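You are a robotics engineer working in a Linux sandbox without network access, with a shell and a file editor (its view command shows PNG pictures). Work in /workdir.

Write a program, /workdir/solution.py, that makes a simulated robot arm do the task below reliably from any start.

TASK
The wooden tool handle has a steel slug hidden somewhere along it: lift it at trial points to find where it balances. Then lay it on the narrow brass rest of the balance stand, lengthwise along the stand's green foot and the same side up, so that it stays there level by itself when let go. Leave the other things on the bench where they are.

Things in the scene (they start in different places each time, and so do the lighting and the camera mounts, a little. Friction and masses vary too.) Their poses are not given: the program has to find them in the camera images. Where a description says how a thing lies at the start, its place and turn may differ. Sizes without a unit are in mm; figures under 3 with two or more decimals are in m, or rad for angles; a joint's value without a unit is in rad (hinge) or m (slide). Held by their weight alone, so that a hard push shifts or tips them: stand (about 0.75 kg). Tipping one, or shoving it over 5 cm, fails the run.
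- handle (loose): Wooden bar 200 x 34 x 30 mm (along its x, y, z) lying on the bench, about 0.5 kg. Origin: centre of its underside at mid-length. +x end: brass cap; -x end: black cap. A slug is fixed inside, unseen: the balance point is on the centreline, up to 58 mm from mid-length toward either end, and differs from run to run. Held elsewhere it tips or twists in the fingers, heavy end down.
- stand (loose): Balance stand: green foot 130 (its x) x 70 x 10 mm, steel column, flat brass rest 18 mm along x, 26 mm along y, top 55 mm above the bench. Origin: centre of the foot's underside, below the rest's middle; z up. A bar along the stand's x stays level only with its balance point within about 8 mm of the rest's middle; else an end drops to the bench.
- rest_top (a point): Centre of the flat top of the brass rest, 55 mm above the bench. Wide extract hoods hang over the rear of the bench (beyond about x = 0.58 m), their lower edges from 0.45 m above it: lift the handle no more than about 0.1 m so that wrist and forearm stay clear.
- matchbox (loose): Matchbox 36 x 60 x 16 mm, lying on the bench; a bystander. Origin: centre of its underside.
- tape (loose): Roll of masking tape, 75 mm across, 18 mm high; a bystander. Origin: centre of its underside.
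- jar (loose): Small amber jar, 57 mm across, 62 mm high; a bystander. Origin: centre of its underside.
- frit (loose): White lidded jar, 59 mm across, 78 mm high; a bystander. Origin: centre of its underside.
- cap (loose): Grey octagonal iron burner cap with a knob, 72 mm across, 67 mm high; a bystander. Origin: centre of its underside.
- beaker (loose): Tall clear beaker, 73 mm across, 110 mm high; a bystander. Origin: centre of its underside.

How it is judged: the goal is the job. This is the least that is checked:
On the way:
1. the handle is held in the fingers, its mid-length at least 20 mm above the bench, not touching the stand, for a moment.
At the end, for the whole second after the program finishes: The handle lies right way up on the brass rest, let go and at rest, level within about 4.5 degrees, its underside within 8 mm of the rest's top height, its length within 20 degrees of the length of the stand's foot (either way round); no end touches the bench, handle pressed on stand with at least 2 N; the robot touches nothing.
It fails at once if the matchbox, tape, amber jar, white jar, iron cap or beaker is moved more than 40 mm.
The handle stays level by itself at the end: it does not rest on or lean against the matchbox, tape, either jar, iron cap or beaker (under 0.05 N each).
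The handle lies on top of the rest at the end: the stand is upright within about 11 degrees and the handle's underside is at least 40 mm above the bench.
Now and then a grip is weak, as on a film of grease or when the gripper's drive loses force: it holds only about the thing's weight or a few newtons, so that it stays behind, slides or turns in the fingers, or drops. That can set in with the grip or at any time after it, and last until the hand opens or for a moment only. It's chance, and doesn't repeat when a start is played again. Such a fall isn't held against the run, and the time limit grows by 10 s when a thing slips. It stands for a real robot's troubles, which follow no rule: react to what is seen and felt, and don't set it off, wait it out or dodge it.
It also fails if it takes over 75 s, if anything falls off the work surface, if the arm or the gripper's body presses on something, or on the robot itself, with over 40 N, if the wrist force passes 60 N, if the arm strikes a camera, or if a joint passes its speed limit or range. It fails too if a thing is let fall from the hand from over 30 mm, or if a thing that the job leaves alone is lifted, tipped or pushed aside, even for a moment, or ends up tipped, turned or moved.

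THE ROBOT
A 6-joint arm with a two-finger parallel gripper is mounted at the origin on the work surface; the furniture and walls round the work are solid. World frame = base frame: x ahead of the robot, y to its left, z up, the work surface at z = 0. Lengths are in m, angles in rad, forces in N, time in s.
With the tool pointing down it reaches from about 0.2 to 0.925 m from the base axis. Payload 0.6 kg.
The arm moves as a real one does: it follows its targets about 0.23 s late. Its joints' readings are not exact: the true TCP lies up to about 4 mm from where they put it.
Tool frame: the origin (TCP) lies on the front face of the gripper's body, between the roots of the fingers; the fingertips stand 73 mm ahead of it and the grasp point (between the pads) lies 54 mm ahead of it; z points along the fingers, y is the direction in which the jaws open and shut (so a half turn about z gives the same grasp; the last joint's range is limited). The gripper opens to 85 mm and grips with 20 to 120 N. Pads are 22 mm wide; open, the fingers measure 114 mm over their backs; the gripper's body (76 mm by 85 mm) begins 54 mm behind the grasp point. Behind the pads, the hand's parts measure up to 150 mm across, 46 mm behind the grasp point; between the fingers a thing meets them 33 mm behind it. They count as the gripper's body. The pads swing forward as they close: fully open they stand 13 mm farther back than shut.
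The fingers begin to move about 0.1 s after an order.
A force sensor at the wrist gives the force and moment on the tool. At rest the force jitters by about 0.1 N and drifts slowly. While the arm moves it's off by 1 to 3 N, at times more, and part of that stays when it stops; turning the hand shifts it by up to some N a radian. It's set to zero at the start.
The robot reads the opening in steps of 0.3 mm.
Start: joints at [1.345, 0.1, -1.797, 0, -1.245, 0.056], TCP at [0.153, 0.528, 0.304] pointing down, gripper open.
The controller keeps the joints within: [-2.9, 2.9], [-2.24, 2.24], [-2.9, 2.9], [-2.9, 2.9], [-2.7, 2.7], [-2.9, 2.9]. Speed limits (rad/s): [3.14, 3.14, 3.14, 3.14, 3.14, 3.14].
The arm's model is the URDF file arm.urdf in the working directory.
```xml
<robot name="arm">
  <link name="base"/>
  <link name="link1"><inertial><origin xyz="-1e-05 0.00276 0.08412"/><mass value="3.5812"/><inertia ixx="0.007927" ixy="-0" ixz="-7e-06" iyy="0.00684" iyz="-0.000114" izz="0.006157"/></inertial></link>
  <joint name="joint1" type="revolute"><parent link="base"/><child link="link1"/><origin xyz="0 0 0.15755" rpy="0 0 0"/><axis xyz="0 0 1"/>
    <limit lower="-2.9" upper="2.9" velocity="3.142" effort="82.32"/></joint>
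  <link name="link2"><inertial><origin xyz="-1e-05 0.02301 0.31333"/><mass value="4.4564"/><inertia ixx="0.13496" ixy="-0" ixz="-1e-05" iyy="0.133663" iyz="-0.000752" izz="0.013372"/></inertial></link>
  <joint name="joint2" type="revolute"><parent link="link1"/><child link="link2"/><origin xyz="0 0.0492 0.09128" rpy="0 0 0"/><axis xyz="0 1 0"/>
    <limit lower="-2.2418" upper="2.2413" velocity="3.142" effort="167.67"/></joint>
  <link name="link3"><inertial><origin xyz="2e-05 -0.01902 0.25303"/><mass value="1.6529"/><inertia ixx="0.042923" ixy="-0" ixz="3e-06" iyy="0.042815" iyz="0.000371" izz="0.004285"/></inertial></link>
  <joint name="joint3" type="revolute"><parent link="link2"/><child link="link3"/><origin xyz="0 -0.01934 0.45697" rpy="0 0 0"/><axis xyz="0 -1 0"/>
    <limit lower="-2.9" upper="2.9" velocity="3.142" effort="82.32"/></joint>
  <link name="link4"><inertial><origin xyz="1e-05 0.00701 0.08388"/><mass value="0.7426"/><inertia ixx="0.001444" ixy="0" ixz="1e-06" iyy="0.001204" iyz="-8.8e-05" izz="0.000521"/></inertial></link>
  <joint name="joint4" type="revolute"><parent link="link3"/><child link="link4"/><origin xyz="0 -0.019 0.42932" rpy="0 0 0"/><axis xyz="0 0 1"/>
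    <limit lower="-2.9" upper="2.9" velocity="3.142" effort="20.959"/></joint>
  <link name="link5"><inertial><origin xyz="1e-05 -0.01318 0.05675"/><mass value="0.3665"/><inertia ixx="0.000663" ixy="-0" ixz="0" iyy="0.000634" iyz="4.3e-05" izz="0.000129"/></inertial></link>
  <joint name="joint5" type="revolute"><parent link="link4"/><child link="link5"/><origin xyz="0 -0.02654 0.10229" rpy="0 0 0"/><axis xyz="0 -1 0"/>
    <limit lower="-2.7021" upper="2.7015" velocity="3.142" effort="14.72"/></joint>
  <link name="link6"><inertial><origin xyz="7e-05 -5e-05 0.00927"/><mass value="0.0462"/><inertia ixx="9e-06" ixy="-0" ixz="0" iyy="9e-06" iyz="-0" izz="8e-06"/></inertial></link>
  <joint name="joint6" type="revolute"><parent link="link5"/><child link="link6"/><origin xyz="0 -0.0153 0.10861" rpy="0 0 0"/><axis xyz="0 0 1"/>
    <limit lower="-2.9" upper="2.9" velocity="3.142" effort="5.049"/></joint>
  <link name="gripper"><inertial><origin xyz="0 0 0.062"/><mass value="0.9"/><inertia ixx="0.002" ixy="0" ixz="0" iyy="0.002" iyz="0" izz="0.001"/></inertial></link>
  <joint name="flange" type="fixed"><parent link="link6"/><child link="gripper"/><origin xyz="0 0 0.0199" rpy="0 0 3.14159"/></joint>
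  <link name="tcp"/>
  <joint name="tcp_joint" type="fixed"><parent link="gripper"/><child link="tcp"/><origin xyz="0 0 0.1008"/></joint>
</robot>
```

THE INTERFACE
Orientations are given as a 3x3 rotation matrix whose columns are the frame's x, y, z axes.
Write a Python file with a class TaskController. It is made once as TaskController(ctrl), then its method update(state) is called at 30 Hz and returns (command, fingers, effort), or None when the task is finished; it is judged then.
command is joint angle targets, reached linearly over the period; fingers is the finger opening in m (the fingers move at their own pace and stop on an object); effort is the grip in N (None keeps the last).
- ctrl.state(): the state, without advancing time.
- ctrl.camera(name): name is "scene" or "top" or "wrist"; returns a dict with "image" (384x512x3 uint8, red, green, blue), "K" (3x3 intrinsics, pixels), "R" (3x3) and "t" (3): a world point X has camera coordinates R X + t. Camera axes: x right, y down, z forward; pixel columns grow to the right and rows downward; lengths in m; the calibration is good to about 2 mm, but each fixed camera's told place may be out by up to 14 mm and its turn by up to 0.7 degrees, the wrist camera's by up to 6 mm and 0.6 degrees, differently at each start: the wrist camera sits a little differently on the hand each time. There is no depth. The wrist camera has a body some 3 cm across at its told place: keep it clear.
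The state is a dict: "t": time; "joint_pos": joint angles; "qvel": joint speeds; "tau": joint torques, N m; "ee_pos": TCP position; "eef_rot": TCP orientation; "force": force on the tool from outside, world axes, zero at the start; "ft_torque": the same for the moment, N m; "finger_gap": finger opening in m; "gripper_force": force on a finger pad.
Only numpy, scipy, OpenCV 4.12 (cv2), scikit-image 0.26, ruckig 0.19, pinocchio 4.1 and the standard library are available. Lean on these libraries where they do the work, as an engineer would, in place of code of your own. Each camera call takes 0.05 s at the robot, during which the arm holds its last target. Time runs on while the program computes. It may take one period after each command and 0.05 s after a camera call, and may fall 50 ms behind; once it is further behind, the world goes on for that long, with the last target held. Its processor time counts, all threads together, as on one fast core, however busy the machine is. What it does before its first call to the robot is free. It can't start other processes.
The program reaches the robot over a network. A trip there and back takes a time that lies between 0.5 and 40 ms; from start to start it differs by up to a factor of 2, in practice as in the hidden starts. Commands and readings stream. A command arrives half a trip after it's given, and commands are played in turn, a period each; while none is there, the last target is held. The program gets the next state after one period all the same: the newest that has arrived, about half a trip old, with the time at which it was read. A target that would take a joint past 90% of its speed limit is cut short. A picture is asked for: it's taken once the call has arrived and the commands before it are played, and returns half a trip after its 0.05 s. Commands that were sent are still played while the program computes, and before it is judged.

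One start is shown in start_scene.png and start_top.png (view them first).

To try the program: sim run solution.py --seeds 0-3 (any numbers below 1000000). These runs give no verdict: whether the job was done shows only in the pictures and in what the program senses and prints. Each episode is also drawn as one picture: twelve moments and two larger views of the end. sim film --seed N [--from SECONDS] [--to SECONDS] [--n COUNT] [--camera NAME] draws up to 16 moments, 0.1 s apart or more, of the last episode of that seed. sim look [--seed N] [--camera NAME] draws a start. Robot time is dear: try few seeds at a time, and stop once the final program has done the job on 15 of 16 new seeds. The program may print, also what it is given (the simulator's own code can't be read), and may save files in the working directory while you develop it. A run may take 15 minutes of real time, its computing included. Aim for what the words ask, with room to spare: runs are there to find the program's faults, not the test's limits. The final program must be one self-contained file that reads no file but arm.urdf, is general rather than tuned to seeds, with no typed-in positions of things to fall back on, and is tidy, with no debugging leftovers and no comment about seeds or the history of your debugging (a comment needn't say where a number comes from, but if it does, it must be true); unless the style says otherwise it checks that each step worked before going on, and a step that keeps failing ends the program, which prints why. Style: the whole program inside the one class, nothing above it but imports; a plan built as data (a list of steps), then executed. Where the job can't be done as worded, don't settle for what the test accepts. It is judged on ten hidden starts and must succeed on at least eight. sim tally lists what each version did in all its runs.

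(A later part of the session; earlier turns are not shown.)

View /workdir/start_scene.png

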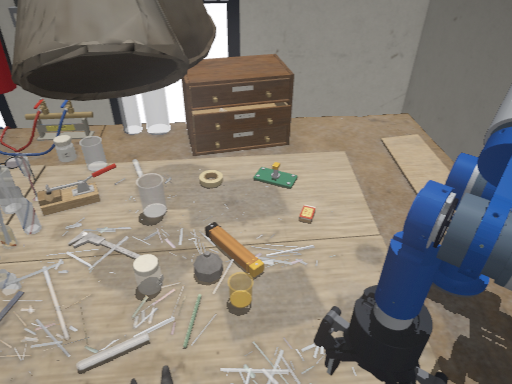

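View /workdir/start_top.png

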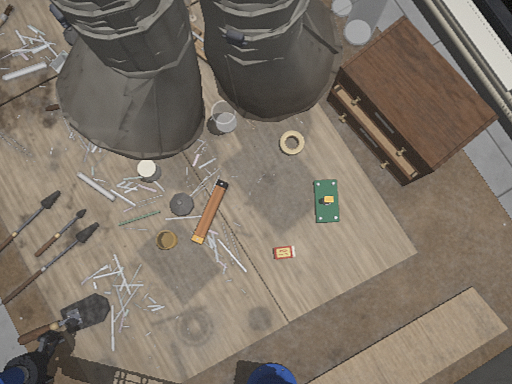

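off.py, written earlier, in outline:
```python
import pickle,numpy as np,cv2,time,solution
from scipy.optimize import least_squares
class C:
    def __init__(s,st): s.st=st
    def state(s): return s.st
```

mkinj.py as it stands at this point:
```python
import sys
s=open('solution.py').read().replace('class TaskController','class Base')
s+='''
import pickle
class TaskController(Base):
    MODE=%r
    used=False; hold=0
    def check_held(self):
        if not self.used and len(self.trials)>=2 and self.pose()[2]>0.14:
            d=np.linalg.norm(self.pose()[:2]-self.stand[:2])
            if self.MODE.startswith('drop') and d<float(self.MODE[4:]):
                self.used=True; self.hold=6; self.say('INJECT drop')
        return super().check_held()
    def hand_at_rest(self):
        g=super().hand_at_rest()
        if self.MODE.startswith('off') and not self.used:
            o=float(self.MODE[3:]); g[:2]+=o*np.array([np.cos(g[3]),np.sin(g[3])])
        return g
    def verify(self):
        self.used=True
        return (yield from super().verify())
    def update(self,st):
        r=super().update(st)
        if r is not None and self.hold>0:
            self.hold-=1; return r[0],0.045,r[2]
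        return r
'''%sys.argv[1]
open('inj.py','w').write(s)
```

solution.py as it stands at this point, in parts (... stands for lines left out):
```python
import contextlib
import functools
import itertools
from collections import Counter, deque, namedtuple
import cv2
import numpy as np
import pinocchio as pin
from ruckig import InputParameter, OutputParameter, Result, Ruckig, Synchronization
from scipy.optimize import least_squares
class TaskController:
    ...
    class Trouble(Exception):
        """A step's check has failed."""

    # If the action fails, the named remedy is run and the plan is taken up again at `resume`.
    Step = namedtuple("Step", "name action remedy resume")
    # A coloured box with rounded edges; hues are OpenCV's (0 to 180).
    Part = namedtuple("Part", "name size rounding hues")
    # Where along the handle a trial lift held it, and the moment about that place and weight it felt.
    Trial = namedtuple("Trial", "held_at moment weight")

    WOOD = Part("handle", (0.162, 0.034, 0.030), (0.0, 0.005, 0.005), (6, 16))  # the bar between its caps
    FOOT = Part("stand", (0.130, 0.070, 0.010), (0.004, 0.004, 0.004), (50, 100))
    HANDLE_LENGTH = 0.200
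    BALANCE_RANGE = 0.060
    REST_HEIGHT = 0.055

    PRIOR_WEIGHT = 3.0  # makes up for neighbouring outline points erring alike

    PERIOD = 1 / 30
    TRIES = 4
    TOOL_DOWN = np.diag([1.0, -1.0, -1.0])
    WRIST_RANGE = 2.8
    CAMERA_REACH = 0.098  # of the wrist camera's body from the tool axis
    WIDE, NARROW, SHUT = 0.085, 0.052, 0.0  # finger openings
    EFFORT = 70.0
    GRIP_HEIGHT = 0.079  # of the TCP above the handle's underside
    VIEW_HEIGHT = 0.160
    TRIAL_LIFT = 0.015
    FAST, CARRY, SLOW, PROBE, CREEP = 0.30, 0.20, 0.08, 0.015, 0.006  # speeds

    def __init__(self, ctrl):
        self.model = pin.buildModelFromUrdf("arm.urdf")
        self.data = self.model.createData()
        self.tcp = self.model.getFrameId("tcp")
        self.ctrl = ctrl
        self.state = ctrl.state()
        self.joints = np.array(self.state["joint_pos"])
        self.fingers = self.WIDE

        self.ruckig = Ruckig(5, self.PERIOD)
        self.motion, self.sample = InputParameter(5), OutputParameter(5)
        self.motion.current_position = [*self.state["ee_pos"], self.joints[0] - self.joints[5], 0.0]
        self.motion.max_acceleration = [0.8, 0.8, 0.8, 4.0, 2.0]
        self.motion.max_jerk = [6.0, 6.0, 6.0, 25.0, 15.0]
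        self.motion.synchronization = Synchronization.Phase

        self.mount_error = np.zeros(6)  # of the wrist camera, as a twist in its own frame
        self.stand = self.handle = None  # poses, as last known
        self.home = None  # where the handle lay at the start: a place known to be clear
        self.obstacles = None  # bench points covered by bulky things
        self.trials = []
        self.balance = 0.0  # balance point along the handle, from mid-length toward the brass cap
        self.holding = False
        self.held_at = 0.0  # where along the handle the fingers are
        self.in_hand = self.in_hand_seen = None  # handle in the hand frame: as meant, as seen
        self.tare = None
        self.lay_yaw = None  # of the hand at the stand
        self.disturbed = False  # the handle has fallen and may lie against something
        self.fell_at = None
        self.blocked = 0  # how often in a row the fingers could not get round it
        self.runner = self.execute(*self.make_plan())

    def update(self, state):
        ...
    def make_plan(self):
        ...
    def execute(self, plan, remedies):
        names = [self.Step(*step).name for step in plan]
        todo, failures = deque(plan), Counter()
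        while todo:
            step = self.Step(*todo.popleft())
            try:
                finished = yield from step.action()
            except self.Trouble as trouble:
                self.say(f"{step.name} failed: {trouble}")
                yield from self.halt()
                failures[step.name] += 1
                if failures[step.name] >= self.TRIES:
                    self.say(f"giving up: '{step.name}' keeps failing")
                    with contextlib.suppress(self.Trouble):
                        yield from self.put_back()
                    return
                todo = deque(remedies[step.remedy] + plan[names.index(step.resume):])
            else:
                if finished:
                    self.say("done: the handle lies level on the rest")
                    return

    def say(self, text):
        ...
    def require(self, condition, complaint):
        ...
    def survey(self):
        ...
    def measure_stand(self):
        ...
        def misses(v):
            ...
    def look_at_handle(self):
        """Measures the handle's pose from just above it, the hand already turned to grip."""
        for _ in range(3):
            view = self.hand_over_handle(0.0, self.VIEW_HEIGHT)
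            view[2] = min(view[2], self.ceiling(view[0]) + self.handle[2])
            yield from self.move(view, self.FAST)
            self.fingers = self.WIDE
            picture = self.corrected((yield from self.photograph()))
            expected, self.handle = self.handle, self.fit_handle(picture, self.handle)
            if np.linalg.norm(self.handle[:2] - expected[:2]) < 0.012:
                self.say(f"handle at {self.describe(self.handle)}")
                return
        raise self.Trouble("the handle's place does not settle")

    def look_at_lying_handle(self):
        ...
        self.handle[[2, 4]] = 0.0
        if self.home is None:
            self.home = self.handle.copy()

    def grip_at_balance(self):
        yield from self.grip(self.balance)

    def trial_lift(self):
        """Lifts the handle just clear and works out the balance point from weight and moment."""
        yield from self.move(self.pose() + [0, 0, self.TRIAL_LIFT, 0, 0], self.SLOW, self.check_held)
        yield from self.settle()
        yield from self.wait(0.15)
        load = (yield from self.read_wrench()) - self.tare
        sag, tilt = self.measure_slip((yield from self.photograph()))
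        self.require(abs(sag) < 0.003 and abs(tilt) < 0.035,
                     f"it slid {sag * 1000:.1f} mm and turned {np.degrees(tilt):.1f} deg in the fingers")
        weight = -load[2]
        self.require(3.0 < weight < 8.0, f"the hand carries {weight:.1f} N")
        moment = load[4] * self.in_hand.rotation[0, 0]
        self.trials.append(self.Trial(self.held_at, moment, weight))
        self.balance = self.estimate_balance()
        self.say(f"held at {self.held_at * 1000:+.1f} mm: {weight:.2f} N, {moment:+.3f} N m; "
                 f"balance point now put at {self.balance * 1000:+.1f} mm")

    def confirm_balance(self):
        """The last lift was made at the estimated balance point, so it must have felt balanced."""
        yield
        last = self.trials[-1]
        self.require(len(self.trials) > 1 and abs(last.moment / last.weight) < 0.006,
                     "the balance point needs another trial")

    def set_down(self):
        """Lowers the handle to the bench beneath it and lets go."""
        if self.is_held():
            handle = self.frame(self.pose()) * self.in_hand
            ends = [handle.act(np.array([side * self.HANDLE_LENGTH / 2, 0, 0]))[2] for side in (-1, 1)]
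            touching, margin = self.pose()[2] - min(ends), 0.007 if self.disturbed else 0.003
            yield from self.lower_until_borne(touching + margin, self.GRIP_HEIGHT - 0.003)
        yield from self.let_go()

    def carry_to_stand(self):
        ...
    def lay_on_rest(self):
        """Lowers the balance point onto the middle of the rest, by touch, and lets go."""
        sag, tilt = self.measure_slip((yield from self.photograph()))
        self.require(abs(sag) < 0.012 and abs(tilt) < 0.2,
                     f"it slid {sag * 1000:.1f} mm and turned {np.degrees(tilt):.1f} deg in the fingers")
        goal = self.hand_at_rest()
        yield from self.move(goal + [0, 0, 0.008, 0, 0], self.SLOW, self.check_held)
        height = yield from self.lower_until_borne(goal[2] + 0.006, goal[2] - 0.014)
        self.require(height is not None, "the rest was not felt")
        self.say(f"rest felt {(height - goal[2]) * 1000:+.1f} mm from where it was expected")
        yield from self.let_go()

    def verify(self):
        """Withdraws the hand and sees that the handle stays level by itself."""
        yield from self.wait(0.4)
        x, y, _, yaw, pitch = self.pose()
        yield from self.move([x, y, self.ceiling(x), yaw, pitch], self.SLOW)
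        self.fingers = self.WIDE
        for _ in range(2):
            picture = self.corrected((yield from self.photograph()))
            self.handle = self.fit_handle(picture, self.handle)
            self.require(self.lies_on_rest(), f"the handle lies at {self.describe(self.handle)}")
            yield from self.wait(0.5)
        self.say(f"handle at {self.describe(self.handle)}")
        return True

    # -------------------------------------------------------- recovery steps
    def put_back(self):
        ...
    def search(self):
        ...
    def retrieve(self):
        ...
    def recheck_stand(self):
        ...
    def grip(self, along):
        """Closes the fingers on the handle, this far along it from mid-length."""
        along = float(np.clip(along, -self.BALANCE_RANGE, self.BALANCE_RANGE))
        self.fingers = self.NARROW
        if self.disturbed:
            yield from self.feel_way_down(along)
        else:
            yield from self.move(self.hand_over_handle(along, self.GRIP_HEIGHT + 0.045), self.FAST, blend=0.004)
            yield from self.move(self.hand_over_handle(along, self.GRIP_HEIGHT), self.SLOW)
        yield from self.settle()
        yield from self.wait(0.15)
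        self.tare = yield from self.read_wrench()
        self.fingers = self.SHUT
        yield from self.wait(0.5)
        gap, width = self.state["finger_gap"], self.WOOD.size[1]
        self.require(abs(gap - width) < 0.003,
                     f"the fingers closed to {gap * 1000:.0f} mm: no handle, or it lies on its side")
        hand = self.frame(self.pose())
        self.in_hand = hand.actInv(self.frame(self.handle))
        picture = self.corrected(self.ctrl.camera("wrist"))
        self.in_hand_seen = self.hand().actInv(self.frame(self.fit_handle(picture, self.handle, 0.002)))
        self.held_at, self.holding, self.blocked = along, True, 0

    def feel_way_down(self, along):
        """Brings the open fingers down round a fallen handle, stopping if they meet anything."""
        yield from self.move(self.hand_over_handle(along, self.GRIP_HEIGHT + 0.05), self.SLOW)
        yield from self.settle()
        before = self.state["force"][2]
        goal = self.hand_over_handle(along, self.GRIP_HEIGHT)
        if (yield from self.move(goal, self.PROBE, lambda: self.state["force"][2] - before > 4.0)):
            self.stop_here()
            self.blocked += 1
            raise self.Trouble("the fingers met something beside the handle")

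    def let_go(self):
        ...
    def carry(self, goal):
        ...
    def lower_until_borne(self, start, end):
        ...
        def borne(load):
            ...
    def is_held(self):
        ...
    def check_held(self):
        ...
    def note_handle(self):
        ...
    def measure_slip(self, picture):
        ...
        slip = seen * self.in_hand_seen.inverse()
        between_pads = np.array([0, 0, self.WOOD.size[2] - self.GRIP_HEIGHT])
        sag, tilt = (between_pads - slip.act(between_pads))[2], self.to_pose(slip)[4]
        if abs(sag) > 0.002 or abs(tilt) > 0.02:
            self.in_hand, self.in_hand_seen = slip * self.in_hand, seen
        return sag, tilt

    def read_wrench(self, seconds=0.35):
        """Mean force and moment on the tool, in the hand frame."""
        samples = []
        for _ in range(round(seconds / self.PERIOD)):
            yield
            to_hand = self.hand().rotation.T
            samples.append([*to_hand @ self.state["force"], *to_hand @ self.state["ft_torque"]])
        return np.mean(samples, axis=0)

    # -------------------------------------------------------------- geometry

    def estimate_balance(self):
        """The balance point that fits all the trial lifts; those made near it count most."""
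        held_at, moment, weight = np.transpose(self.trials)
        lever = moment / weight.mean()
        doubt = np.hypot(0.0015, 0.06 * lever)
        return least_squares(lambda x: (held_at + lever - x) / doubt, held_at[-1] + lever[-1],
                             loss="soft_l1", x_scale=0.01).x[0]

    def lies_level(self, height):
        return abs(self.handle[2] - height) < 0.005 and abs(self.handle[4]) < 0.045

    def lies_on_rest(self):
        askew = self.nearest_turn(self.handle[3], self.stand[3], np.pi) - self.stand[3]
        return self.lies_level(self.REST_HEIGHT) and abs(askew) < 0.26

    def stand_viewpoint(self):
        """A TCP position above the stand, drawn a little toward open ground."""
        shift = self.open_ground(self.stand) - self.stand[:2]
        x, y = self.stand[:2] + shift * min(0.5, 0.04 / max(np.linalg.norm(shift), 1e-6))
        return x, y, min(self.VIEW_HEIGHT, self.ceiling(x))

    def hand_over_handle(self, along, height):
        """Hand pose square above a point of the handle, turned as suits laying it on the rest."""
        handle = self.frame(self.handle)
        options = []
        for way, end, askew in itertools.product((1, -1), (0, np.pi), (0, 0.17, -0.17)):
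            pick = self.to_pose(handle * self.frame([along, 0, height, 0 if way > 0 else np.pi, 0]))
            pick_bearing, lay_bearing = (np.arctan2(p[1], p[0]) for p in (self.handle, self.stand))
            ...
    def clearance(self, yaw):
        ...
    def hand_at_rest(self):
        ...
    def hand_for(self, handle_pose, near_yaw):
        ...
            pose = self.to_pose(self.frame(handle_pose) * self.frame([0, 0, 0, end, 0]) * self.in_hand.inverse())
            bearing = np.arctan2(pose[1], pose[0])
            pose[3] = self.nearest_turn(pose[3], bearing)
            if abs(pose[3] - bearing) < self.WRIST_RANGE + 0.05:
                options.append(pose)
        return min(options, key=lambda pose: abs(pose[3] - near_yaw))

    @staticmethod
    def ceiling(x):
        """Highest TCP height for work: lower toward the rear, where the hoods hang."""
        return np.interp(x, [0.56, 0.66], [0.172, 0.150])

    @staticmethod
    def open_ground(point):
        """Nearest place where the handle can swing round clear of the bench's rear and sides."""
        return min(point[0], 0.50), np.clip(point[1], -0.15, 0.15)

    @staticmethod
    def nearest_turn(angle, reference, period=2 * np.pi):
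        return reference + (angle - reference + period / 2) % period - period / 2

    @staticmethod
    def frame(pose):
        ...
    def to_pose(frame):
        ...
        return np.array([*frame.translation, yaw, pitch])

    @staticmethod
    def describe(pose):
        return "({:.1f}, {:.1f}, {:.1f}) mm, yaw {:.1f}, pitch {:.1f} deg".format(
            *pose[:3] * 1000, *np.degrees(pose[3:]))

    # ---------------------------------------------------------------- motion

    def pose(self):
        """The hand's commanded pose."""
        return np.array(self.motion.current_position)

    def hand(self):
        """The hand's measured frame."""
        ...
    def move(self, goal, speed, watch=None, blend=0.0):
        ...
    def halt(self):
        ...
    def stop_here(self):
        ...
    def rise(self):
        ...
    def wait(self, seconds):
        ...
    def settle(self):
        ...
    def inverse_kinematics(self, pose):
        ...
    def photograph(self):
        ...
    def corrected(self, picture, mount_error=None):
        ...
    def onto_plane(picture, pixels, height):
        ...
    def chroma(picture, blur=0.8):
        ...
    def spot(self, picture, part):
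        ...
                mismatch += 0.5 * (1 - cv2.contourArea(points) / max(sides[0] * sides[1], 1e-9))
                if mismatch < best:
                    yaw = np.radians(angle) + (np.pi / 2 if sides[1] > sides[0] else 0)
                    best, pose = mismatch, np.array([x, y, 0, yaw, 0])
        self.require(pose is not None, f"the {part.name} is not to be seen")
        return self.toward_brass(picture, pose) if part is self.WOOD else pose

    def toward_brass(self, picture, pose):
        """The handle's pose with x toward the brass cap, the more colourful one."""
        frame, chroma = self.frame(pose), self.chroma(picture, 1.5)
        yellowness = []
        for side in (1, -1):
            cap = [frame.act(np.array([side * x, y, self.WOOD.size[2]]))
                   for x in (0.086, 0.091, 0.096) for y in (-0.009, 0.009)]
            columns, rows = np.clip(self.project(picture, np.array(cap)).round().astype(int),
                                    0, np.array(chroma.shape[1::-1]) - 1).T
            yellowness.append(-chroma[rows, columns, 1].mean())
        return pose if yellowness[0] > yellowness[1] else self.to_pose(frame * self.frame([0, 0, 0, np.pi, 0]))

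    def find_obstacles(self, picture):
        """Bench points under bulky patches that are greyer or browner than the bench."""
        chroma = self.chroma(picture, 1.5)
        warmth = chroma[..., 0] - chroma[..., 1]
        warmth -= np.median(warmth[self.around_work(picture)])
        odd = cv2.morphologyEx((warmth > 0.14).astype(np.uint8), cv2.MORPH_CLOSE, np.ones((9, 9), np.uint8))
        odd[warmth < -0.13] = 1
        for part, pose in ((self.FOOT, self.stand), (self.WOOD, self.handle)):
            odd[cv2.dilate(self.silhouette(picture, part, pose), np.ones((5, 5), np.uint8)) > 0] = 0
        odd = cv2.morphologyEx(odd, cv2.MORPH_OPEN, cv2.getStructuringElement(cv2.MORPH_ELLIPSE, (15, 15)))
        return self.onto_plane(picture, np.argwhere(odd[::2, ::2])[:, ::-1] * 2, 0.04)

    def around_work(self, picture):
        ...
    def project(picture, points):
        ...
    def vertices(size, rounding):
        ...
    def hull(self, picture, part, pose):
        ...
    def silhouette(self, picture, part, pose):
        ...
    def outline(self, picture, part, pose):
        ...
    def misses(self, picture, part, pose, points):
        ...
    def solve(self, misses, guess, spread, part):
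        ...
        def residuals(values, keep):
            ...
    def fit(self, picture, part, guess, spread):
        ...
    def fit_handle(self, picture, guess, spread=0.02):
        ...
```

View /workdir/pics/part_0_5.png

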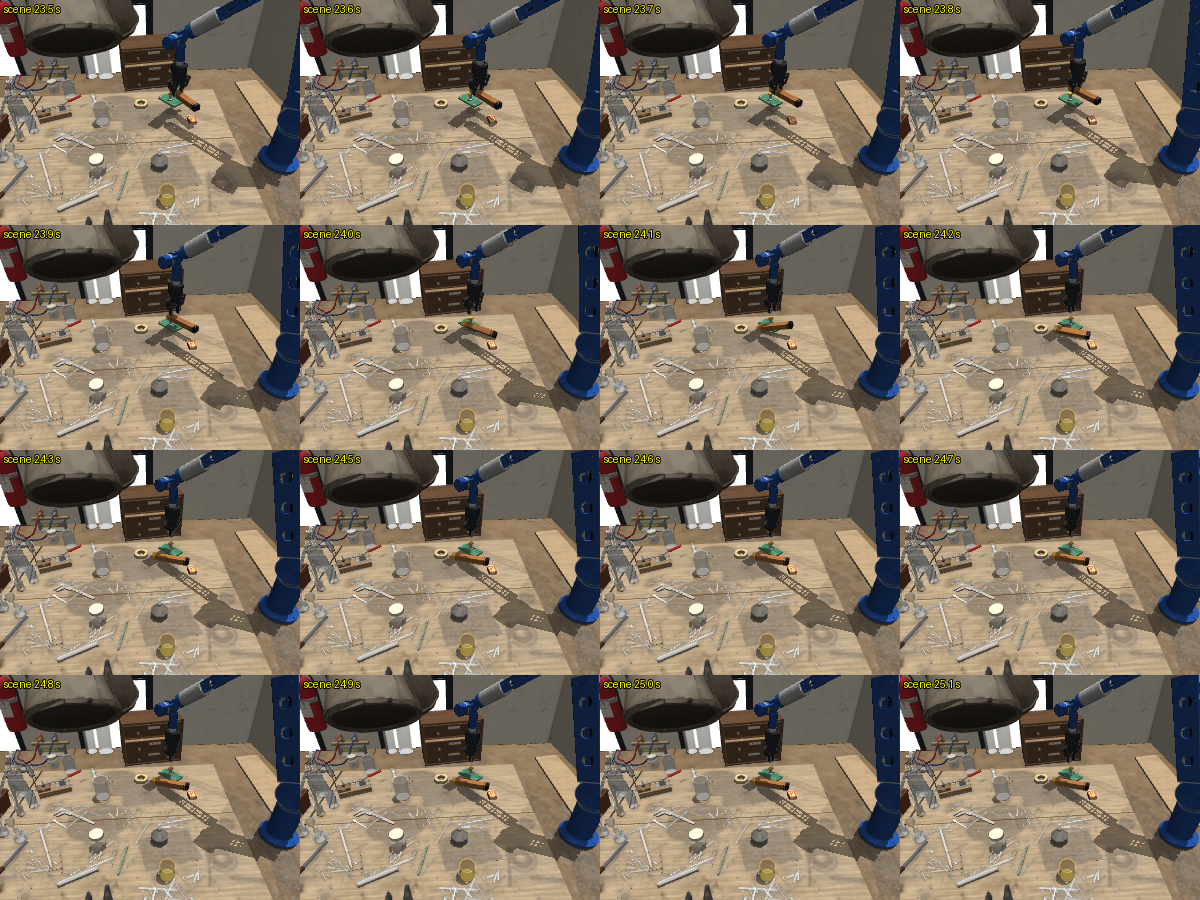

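```bash
cd /workdir; python3 - <<'E'
s=open('solution.py').read().replace('class TaskController','class Base')
s+='''
class TaskController(Base):
    def execute(self,*a):
        np.set_printoptions(precision=1,suppress=True,linewidth=200)
        p=np.array([.45,.1,.17,0.2,0]); yield from self.move(p,.3)
        for d,v,n in ((.015,.08,11),(.004,.012,11),(.003,.004,9),(.0007,.004,9)):
            R=[]
            for k in range(n):
                p[2]+=d*(-1)**k; yield from self.move(p,v); yield from self.settle(); yield from self.wait(.15)
                R.append((yield from self.read_wrench(.3)))
            R=np.array(R); print(d,v,'M mm',R[:,4]*185,'sd diff %.2f'%np.diff(R[:,4]*185).std(),'Fz*10',R[:,2]*10,'Fx*10',R[:,0]*10,'corr',np.corrcoef(np.diff(R,axis=0).T)[4]*10)
'''
open('inj.py','w').write(s)
E
sim run inj.py --seeds 5; cp pics/film_8_5.png m.png
```

View /workdir/m.png

```text
seed 5: ran (52.58 s)
  peaks (forces smoothed over 0.04 s; joint_speed as a share of its limit): {'wrist_N': 0.84, 'joint_speed': 0.27}
  printed:
    0.015 0.08 M mm [-4.7 -1.4 -6.7 -5.4 -3.  -4.1 -7.  -3.2 -2.5 -3.7 -3.1] sd diff 2.69 Fz*10 [-1.   2.5 -1.5  0.4 -2.   2.5 -2.   0.9  0.2  2.2 -2.2] Fx*10 [3.4 2.3 5.5 5.  2.4 4.2 5.2 2.8 2.  4.2 1.8] corr [-8.7  2.1  4.7  4.7 10.   8.6]
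    0.004 0.012 M mm [-7.  -4.6 -3.5 -5.5 -3.1 -5.3 -3.5 -1.9 -3.1 -4.8 -4. ] sd diff 1.78 Fz*10 [-2.1 -2.6  0.3  3.   2.2 -0.2 -0.7 -0.3 -0.7  1.1 -0.8] Fx*10 [5.3 2.8 2.9 5.7 3.5 4.9 2.8 1.6 2.4 4.8 2.7] corr [-9.2 -3.9 -1.5 -5.  10.   8.7]
    0.003 0.004 M mm [-3.3 -6.4 -2.7 -7.6 -4.6 -3.7 -1.7 -3.  -2. ] sd diff 2.78 Fz*10 [-0.8  1.1 -0.7 -0.2 -0.9 -0.3 -0.8 -1.1  0.6] Fx*10 [2.2 5.9 2.1 6.1 3.7 3.6 1.4 1.8 2. ] corr [-9.7 -3.7 -5.9 -2.5 10.   9.3]
    0.0007 0.004 M mm [-1.4 -1.5 -2.4 -3.1 -2.9 -3.6 -2.2  1.8 -2.1] sd diff 2.11 Fz*10 [ 2.6  1.6 -0.8  0.2 -0.2 -0.4  1.4  1.8 -1.4] Fx*10 [ 2.3  1.6  2.3  3.1  2.8  2.8  1.9 -1.   1.3] corr [-9.8 -4.   6.8  2.7 10.   9.6]
seed 5 drawn, picture: /workdir/pics/film_9_5.png
1 run
```

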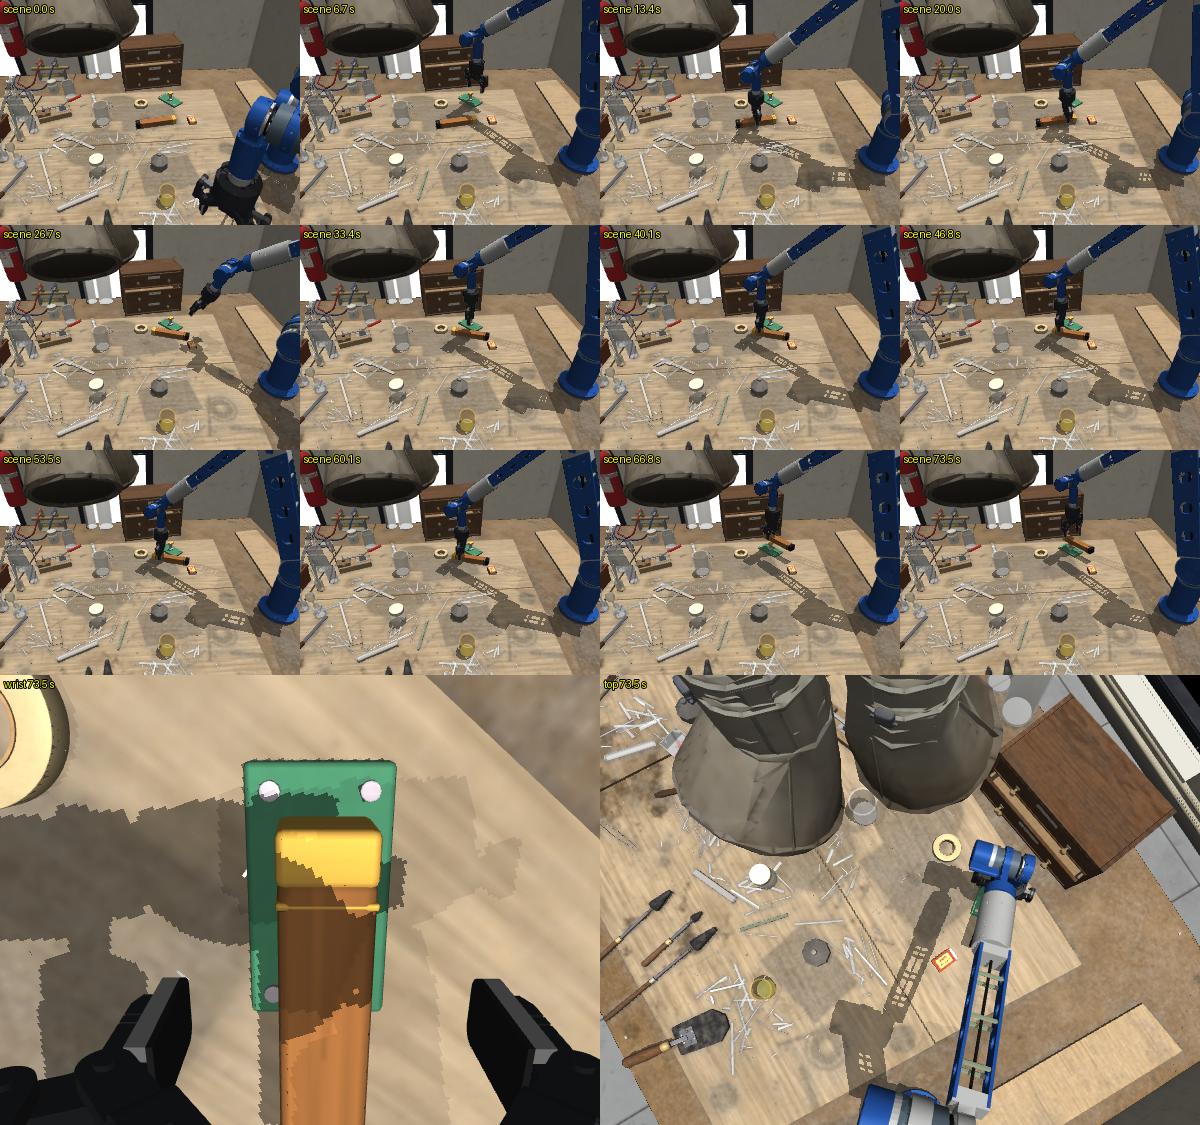

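```bash
cd /workdir; python3 - <<'E'
import pickle,numpy as np,itertools
np.set_printoptions(precision=4,suppress=True,linewidth=200)
for f in ['d/p1_786.pkl','d/p1_688.pkl']:
    log,pics=pickle.load(open(f,'rb'))
    t=np.array([s['t'] for s in log]); D=np.diag([1,-1,-1.])
    F=np.array([D@s['eef_rot'].T@s['force'] for s in log]); M=np.array([D@s['eef_rot'].T@s['ft_torque'] for s in log])
    gap=np.array([s['finger_gap'] for s in log]); qv=np.array([abs(s['qvel']).max() for s in log])
    for a,b in ((0,4),(4,8),(8,12),(12,16),(31.5,33),(43.2,45),(20,28)):
      for lag in (4,):
        k=np.where((t>a)&(t<b))[0]; dF=F[k+lag]-F[k]; dM=M[k+lag]-M[k]
        A=np.linalg.lstsq(dF,dM,rcond=None)[0].T
        print(a,b,'Mx',A[0],'My',A[1],'Mz',A[2],'sdF',dF.std(0),'My sd',dM[:,1].std().round(4),(dM-dF@A.T)[:,1].std().round(4))
    print()
E
```

```text
0 4 Mx [0.003  0.0037 0.001 ] My [-0.0029 -0.0009  0.0014] Mz [ 0.0011  0.0003 -0.0002] sdF [0.9892 0.9982 1.27  ] My sd 0.0133 0.0129
4 8 Mx [-0.0003  0.001  -0.0003] My [-0.0005  0.0019 -0.0006] Mz [0.001  0.002  0.0016] sdF [0.663  0.5352 0.5803] My sd 0.0057 0.0056
8 12 Mx [-0.0033  0.0031 -0.0069] My [-0.0059  0.0043 -0.0039] Mz [-0.0004  0.0019  0.0015] sdF [0.764  0.6036 0.5651] My sd 0.0122 0.0104
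12 16 Mx [ 0.003   0.0041 -0.0005] My [-0.0024  0.0008 -0.0024] Mz [ 0.0003  0.0041 -0.0003] sdF [0.5648 0.4972 0.6235] My sd 0.0078 0.0076
31.5 33 Mx [-0.031  -0.0964  0.0114] My [-0.1052  0.0049  0.0342] Mz [0.0207 0.0106 0.0082] sdF [0.2525 0.5776 0.927 ] My sd 0.0624 0.0262
43.2 45 Mx [ 0.0216  0.0682 -0.0092] My [-0.0591 -0.0018  0.0076] Mz [ 0.0054 -0.0088  0.0021] sdF [0.2637 0.7959 0.7161] My sd 0.0222 0.0128
20 28 Mx [-0.0082  0.0122  0.0111] My [-0.0075  0.0054  0.0131] Mz [ 0.0033  0.0013 -0.0011] sdF [0.376  0.3375 0.3718] My sd 0.0119 0.0099

0 4 Mx [0.0014 0.0046 0.0016] My [-0.0012 -0.0018 -0.0013] Mz [ 0.0003 -0.0005  0.0009] sdF [0.9896 0.9433 0.9342] My sd 0.0119 0.0116
4 8 Mx [-0.0014  0.0037 -0.0013] My [-0.0046 -0.0004 -0.0013] Mz [-0.0018  0.0004  0.    ] sdF [0.5355 0.8308 0.5828] My sd 0.0084 0.008
8 12 Mx [0.0032 0.0042 0.0006] My [-0.0035 -0.0011 -0.0016] Mz [0.0011 0.0008 0.0007] sdF [0.7369 0.8514 0.7913] My sd 0.0099 0.0094
12 16 Mx [ 0.0032  0.0055 -0.0033] My [-0.0055  0.0036  0.0026] Mz [0.0004 0.0003 0.0007] sdF [0.4848 0.4836 0.5111] My sd 0.0096 0.0089
31.5 33 Mx [ 0.0022  0.0075 -0.0089] My [-0.025   0.001   0.0079] Mz [ 0.0007 -0.0033  0.0087] sdF [0.3109 0.2969 0.2333] My sd 0.0138 0.0109
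43.2 45 Mx [0.0032 0.0075 0.007 ] My [-0.0348 -0.0029  0.0162] Mz [-0.0022  0.0039  0.0021] sdF [0.2969 0.3045 0.3328] My sd 0.0168 0.0115
20 28 Mx [ 0.0083  0.0007 -0.0032] My [-0.0208  0.0053  0.0065] Mz [-0.0023  0.0035  0.0012] sdF [0.3757 0.3562 0.426 ] My sd 0.0181 0.016
```

```bash
cd /workdir; python3 - <<'E'
s=open('solution.py').read()
def rep(a,b):
    global s
    assert s.count(a)==1,(s.count(a),a)
    s=s.replace(a,b)
def between(a,b): return s[s.index(a):s.index(b)]
rep(between("    # Where along the handle a trial lift held","\n    WOOD = "),'''    # Where along the handle a lift held it, +1 if the hand's x was the handle's, and the load felt.
    Trial = namedtuple("Trial", "held_at way force moment")
''')
rep("        self.trials = []\n","        self.trials = []\n        self.sensor_jumps = []  # changes of the wrench between readings under the same load\n")
rep(between("    def trial_lift","    def set_down"),'''    def trial_lift(self):
        """Lifts the handle just clear and works out the balance point from weight and moment."""
        yield from self.move(self.pose() + [0, 0, self.TRIAL_LIFT, 0, 0], self.SLOW, self.check_held)
        sag, tilt = self.measure_slip((yield from self.photograph()))
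        self.require(abs(sag) < 0.003 and abs(tilt) < 0.035, self.describe_slip(sag, tilt))
        wrench, jump = yield from self.weigh()
        sag, tilt = self.measure_slip(self.ctrl.camera("wrist"))
        self.require(abs(sag) < 0.003 and abs(tilt) < 0.035, self.describe_slip(sag, tilt))
        force, moment = np.split(wrench - self.tare, 2)
        self.require(3.0 < -force[2] < 8.0 and abs(jump[2]) < 2.0, f"the hand carries {-force[2]:.1f} N")
        self.sensor_jumps.append(jump)
        self.trials.append(self.Trial(self.held_at, np.sign(self.in_hand.rotation[0, 0]), force, moment))
        self.balance, self.doubt = self.estimate_balance()
        self.say(f"held at {self.held_at * 1000:+.1f} mm: {-force[2]:.2f} N, {moment[1]:+.3f} N m; "
                 f"balance point {self.balance * 1000:+.1f} mm, give or take {self.doubt * 1000:.1f}")

    def confirm_balance(self):
        """The balance point counts as found once the handle was lifted there and the trials agree."""
        yield
        self.require(len(self.trials) > 1 and abs(self.balance - self.held_at) < 0.006 and self.doubt < 0.002,
                     "the balance point needs another trial")

''')
rep("        self.holding = False\n        self.held_at","        self.doubt = np.inf  # its likely error\n        self.holding = False\n        self.held_at")
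rep('''        self.require(abs(sag) < 0.012 and abs(tilt) < 0.2,
                     f"it slid {sag * 1000:.1f} mm and turned {np.degrees(tilt):.1f} deg in the fingers")
''','''        self.require(abs(sag) < 0.012 and abs(tilt) < 0.2, self.describe_slip(sag, tilt))
''')
rep(between("        if self.disturbed:\n            yield from self.feel","        self.fingers = self.SHUT"),'''        yield from self.move(self.hand_over_handle(along, self.GRIP_HEIGHT + 0.045), self.FAST, blend=0.004)
        goal = self.hand_over_handle(along, self.GRIP_HEIGHT) + [0, 0, self.JOG, 0, 0]
        yield from self.feel_way_down(goal) if self.disturbed else self.move(goal, self.SLOW)
        self.tare, jump = yield from self.weigh()
        if abs(jump[2]) > 3.0:
            self.blocked += 1
            raise self.Trouble("the fingertips press on something")
        self.sensor_jumps.append(jump)
''')
rep('''    def feel_way_down(self, along):''','''    def feel_way_down(self, goal):''')
rep('''        yield from self.move(self.hand_over_handle(along, self.GRIP_HEIGHT + 0.05), self.SLOW)
        yield from self.settle()
        before = self.state["force"][2]
        goal = self.hand_over_handle(along, self.GRIP_HEIGHT)
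''','''        yield from self.halt()
        yield from self.settle()
        before = self.state["force"][2]
''')
rep("    TRIAL_LIFT = 0.015\n","    TRIAL_LIFT = 0.015\n    JOG = 0.003  # between two readings of the force sensor\n")
rep('''    def read_wrench(self, seconds=0.35):
        """Mean force and moment on the tool, in the hand frame."""
        samples = []
''','''    def weigh(self):
        """Mean and difference of two wrench readings, before and after a small move down."""
        first = yield from self.read_wrench(0.3)
        yield from self.move(self.pose() - [0, 0, self.JOG, 0, 0], self.SLOW)
        second = yield from self.read_wrench(0.3)
        return (first + second) / 2, second - first

    def read_wrench(self, seconds):
        """Mean force and moment on the tool at rest, in the hand frame."""
        yield from self.settle()
        yield from self.wait(0.1)
        samples = []
''')
rep('''        yield from self.settle()
        hanging = (yield from self.read_wrench(0.15))[2]''','''        hanging = (yield from self.read_wrench(0.1))[2]''')
rep(between("    def estimate_balance","    def lies_level"),'''    def estimate_balance(self):
        """The balance point that best fits all the trial lifts, and its likely error.

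        Every move leaves the sensor with a new small error, which acts like a stray force on a
        fixed lever. The lever is learned from the jumps between readings under the same load; as
        the handle only pulls straight down, the stray force shows, and its moment is taken out.
        """
        def residuals(values):
            balance, weight, lever = values[0], values[1], values[2:]
            jumps = np.array(self.sensor_jumps)
            errors = [(jumps[:, 3:] - np.cross(lever, jumps[:, :3])).ravel() / 0.003, lever / 0.06]
            for trial in self.trials:
                stray = trial.force + [0, 0, weight]
                moment = trial.way * (trial.moment - np.cross(lever, stray))[1]
                errors.append([(moment - weight * (balance - trial.held_at)) / 0.005, stray[2] / 0.25])
            return np.concatenate(errors)

        last = self.trials[-1]
        guess = [last.held_at - last.way * last.moment[1] / last.force[2], -last.force[2], 0, 0, 0]
        fit = least_squares(residuals, guess, loss="soft_l1", x_scale="jac")
        return fit.x[0], np.sqrt(np.linalg.pinv(fit.jac.T @ fit.jac)[0, 0])

''')
rep('''    # ---------------------------------------------------------------- motion
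''','''    @staticmethod
    def describe_slip(sag, tilt):
        return f"the handle slid {sag * 1000:.1f} mm and turned {np.degrees(tilt):.1f} deg in the fingers"

    # ---------------------------------------------------------------- motion
''')
rep('''                self.say(f"handle at {self.describe(self.handle)}")
                return
''','''                self.say(f"handle at {self.describe(self.handle)}")
                self.require(self.fell_at is None or self.shows_rivet(picture, self.handle),
                             "the handle has rolled over, and this program cannot turn it back")
                return
''')
rep(between("    def toward_brass","    def find_obstacles"),'''    def colours_on_top(self, picture, pose, places):
        """Log colours at (x, y) places on the top of the handle."""
        frame = self.frame(pose)
        points = np.array([frame.act(np.array([x, y, self.WOOD.size[2]])) for x, y in places])
        pixels = self.project(picture, points).astype(np.float32)[None]
        colours = cv2.remap(picture["image"], pixels, None, cv2.INTER_LINEAR, borderMode=cv2.BORDER_REPLICATE)
        return np.log(colours[0] + 3.0)

    def toward_brass(self, picture, pose):
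        """The handle's pose with x toward the brass cap, the yellower one."""
        def yellowness(end):
            cap = [(end * (self.CAP_MIDDLE + x), y) for x in (-0.005, 0, 0.005) for y in (-0.009, 0.009)]
            _, green, blue = self.colours_on_top(picture, pose, cap).mean(axis=0)
            return green - blue

        return pose if yellowness(1) > yellowness(-1) else pose + [0, 0, 0, np.pi, 0]

    def shows_rivet(self, picture, pose):
        """Whether a cap shows its pale rivet, which only the handle's top side has."""
        for end, x, y in itertools.product((1, -1), (-0.003, 0, 0.003), (-0.002, 0, 0.002)):
            row = [(end * self.CAP_MIDDLE + x, y + aside) for aside in (0, -0.009, 0.009)]
            middle, *sides = self.colours_on_top(picture, pose, row)[:, 2]
            if middle - max(sides) > 0.5:
                return True
        return False

''')
rep("    BALANCE_RANGE","    CAP_MIDDLE = 0.091\n    BALANCE_RANGE") if s.count("    BALANCE_RANGE")==1 else 1/0
rep("        self.held_at, self.holding, self.blocked = along, True, 0\n","        self.held_at, self.holding, self.blocked = along, True, 0\n")
rep('''        yield from self.grip(self.balance)
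''','''        yield from self.grip(self.balance)
        self.disturbed = False
''')
open('solution.py','w').write(s)
E
cat > off2.py <<'E'
from off import *
for f in ['d/p1_786.pkl','d/p1_688.pkl']:
    log,pics=pickle.load(open(f,'rb')); c=C(log[0]); s=T(c)
    seq=iter([pics[0],pics[2],pics[3]]); c.camera=lambda n:next(seq)
    drive(s.survey()); drive(s.measure_stand())
    for p in pics[5:7]:
        q=s.corrected(p); h=s.fit_handle(q,s.handle); 
        im=q['image'].copy(); m=np.zeros(im.shape[:2],'u1')
        for e in (1,-1): cv2.circle(m,tuple(s.project(q,s.frame(h).act(np.array([e*.091,0,.03]))[None])[0].round().astype(int)),10,1,-1)
        print(s.describe(h),s.describe(s.spot(q,s.WOOD)),s.shows_rivet(q,h),s.shows_rivet(dict(q,image=cv2.inpaint(im,m,3,cv2.INPAINT_TELEA)),h))
E
OMP_NUM_THREADS=1 python3 off2.py; sim run solution.py --seeds 5; sim run solution.py --seeds 46;  sim run solution.py --seeds 140
```

```text
[  0.0 s] stand at (583.0, -163.7, 0.0) mm, yaw 176.0, pitch 0.0 deg
(483.3, -42.1, -1.0) mm, yaw 59.5, pitch 0.5 deg (484.0, -44.0, 0.0) mm, yaw 59.3, pitch 0.0 deg True False
(483.5, -42.5, -1.8) mm, yaw 59.1, pitch 1.3 deg (482.4, -44.2, 0.0) mm, yaw 59.3, pitch 0.0 deg True False
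[  0.0 s] stand at (484.3, 119.9, 0.0) mm, yaw 10.8, pitch 0.0 deg
(506.3, -154.2, -0.1) mm, yaw 143.3, pitch -0.1 deg (507.3, -152.3, 0.0) mm, yaw 143.4, pitch 0.0 deg True False
(506.0, -154.4, -0.8) mm, yaw 143.2, pitch 0.0 deg (503.8, -153.2, 0.0) mm, yaw 143.4, pitch 0.0 deg True True
seed 5: ran (35.64 s)
  peaks (forces smoothed over 0.04 s; joint_speed as a share of its limit): {'wrist_N': 6.3, 'joint_speed': 0.63}
  printed:
    [  6.5 s] stand at (572.2, -211.6, 0.0) mm, yaw 158.8, pitch 0.0 deg
    [  8.3 s] handle at (553.7, 16.0, -1.6) mm, yaw 218.0, pitch 1.4 deg
    [ 14.5 s] held at +0.0 mm: 5.26 N, +0.280 N m; balance point +55.4 mm, give or take 3.3
    [ 18.4 s] handle at (554.0, 16.0, -1.9) mm, yaw -142.0, pitch 1.6 deg
    [ 24.6 s] held at +55.4 mm: 5.53 N, -0.017 N m; balance point +55.7 mm, give or take 1.4
    [ 31.2 s] rest felt +0.9 mm from where it was expected
    [ 34.3 s] handle at (519.9, -191.6, 53.6) mm, yaw -21.1, pitch 0.8 deg
    [ 34.3 s] done: the handle lies level on the rest
seed 5 drawn, picture: /workdir/pics/film_10_5.png
1 run
seed 46: ran (42.66 s)
  peaks (forces smoothed over 0.04 s; joint_speed as a share of its limit): {'wrist_N': 6.63, 'joint_speed': 0.74}
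  printed:
    [  6.1 s] stand at (442.1, -60.3, 0.0) mm, yaw 12.9, pitch 0.0 deg
    [  8.2 s] handle at (529.6, -325.9, -0.5) mm, yaw 28.1, pitch 0.9 deg
    [ 12.8 s] first trial lift failed: the handle slid 14.5 mm and turned -0.1 deg in the fingers
    [ 15.8 s] handle at (530.0, -327.0, -0.5) mm, yaw 28.4, pitch 1.1 deg
    [ 22.0 s] held at +0.0 mm: 5.57 N, +0.153 N m; balance point +27.4 mm, give or take 1.3
    [ 25.9 s] handle at (530.6, -327.4, -0.6) mm, yaw 28.5, pitch 1.0 deg
    [ 32.2 s] held at +27.4 mm: 5.74 N, -0.001 N m; balance point +27.2 mm, give or take 0.7
    [ 38.2 s] rest felt -0.4 mm from where it was expected
    [ 41.4 s] handle at (416.6, -66.9, 53.9) mm, yaw 13.0, pitch -0.3 deg
    [ 41.4 s] done: the handle lies level on the rest
seed 46 drawn, picture: /workdir/pics/film_11_46.png
1 run
seed 140: ran (35.21 s)
  peaks (forces smoothed over 0.04 s; joint_speed as a share of its limit): {'wrist_N': 6.43, 'joint_speed': 0.79}
  printed:
    [  5.3 s] stand at (487.6, 179.4, 0.0) mm, yaw 167.3, pitch 0.0 deg
    [  7.7 s] handle at (545.8, -204.4, -1.3) mm, yaw 202.9, pitch -0.3 deg
    [ 13.9 s] held at +0.0 mm: 5.17 N, -0.255 N m; balance point +49.4 mm, give or take 1.7
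    [ 17.8 s] handle at (546.0, -204.8, -1.2) mm, yaw -157.0, pitch -0.1 deg
    [ 24.0 s] held at +49.4 mm: 4.67 N, -0.009 N m; balance point +51.3 mm, give or take 0.9
    [ 30.8 s] rest felt +0.3 mm from where it was expected
    [ 33.9 s] handle at (537.6, 167.9, 54.4) mm, yaw 167.4, pitch 0.8 deg
    [ 33.9 s] done: the handle lies level on the rest
seed 140 drawn, picture: /workdir/pics/film_12_140.png
1 run
```

View /workdir/pics/film_11_46.png

View /workdir/pics/film_12_140.png

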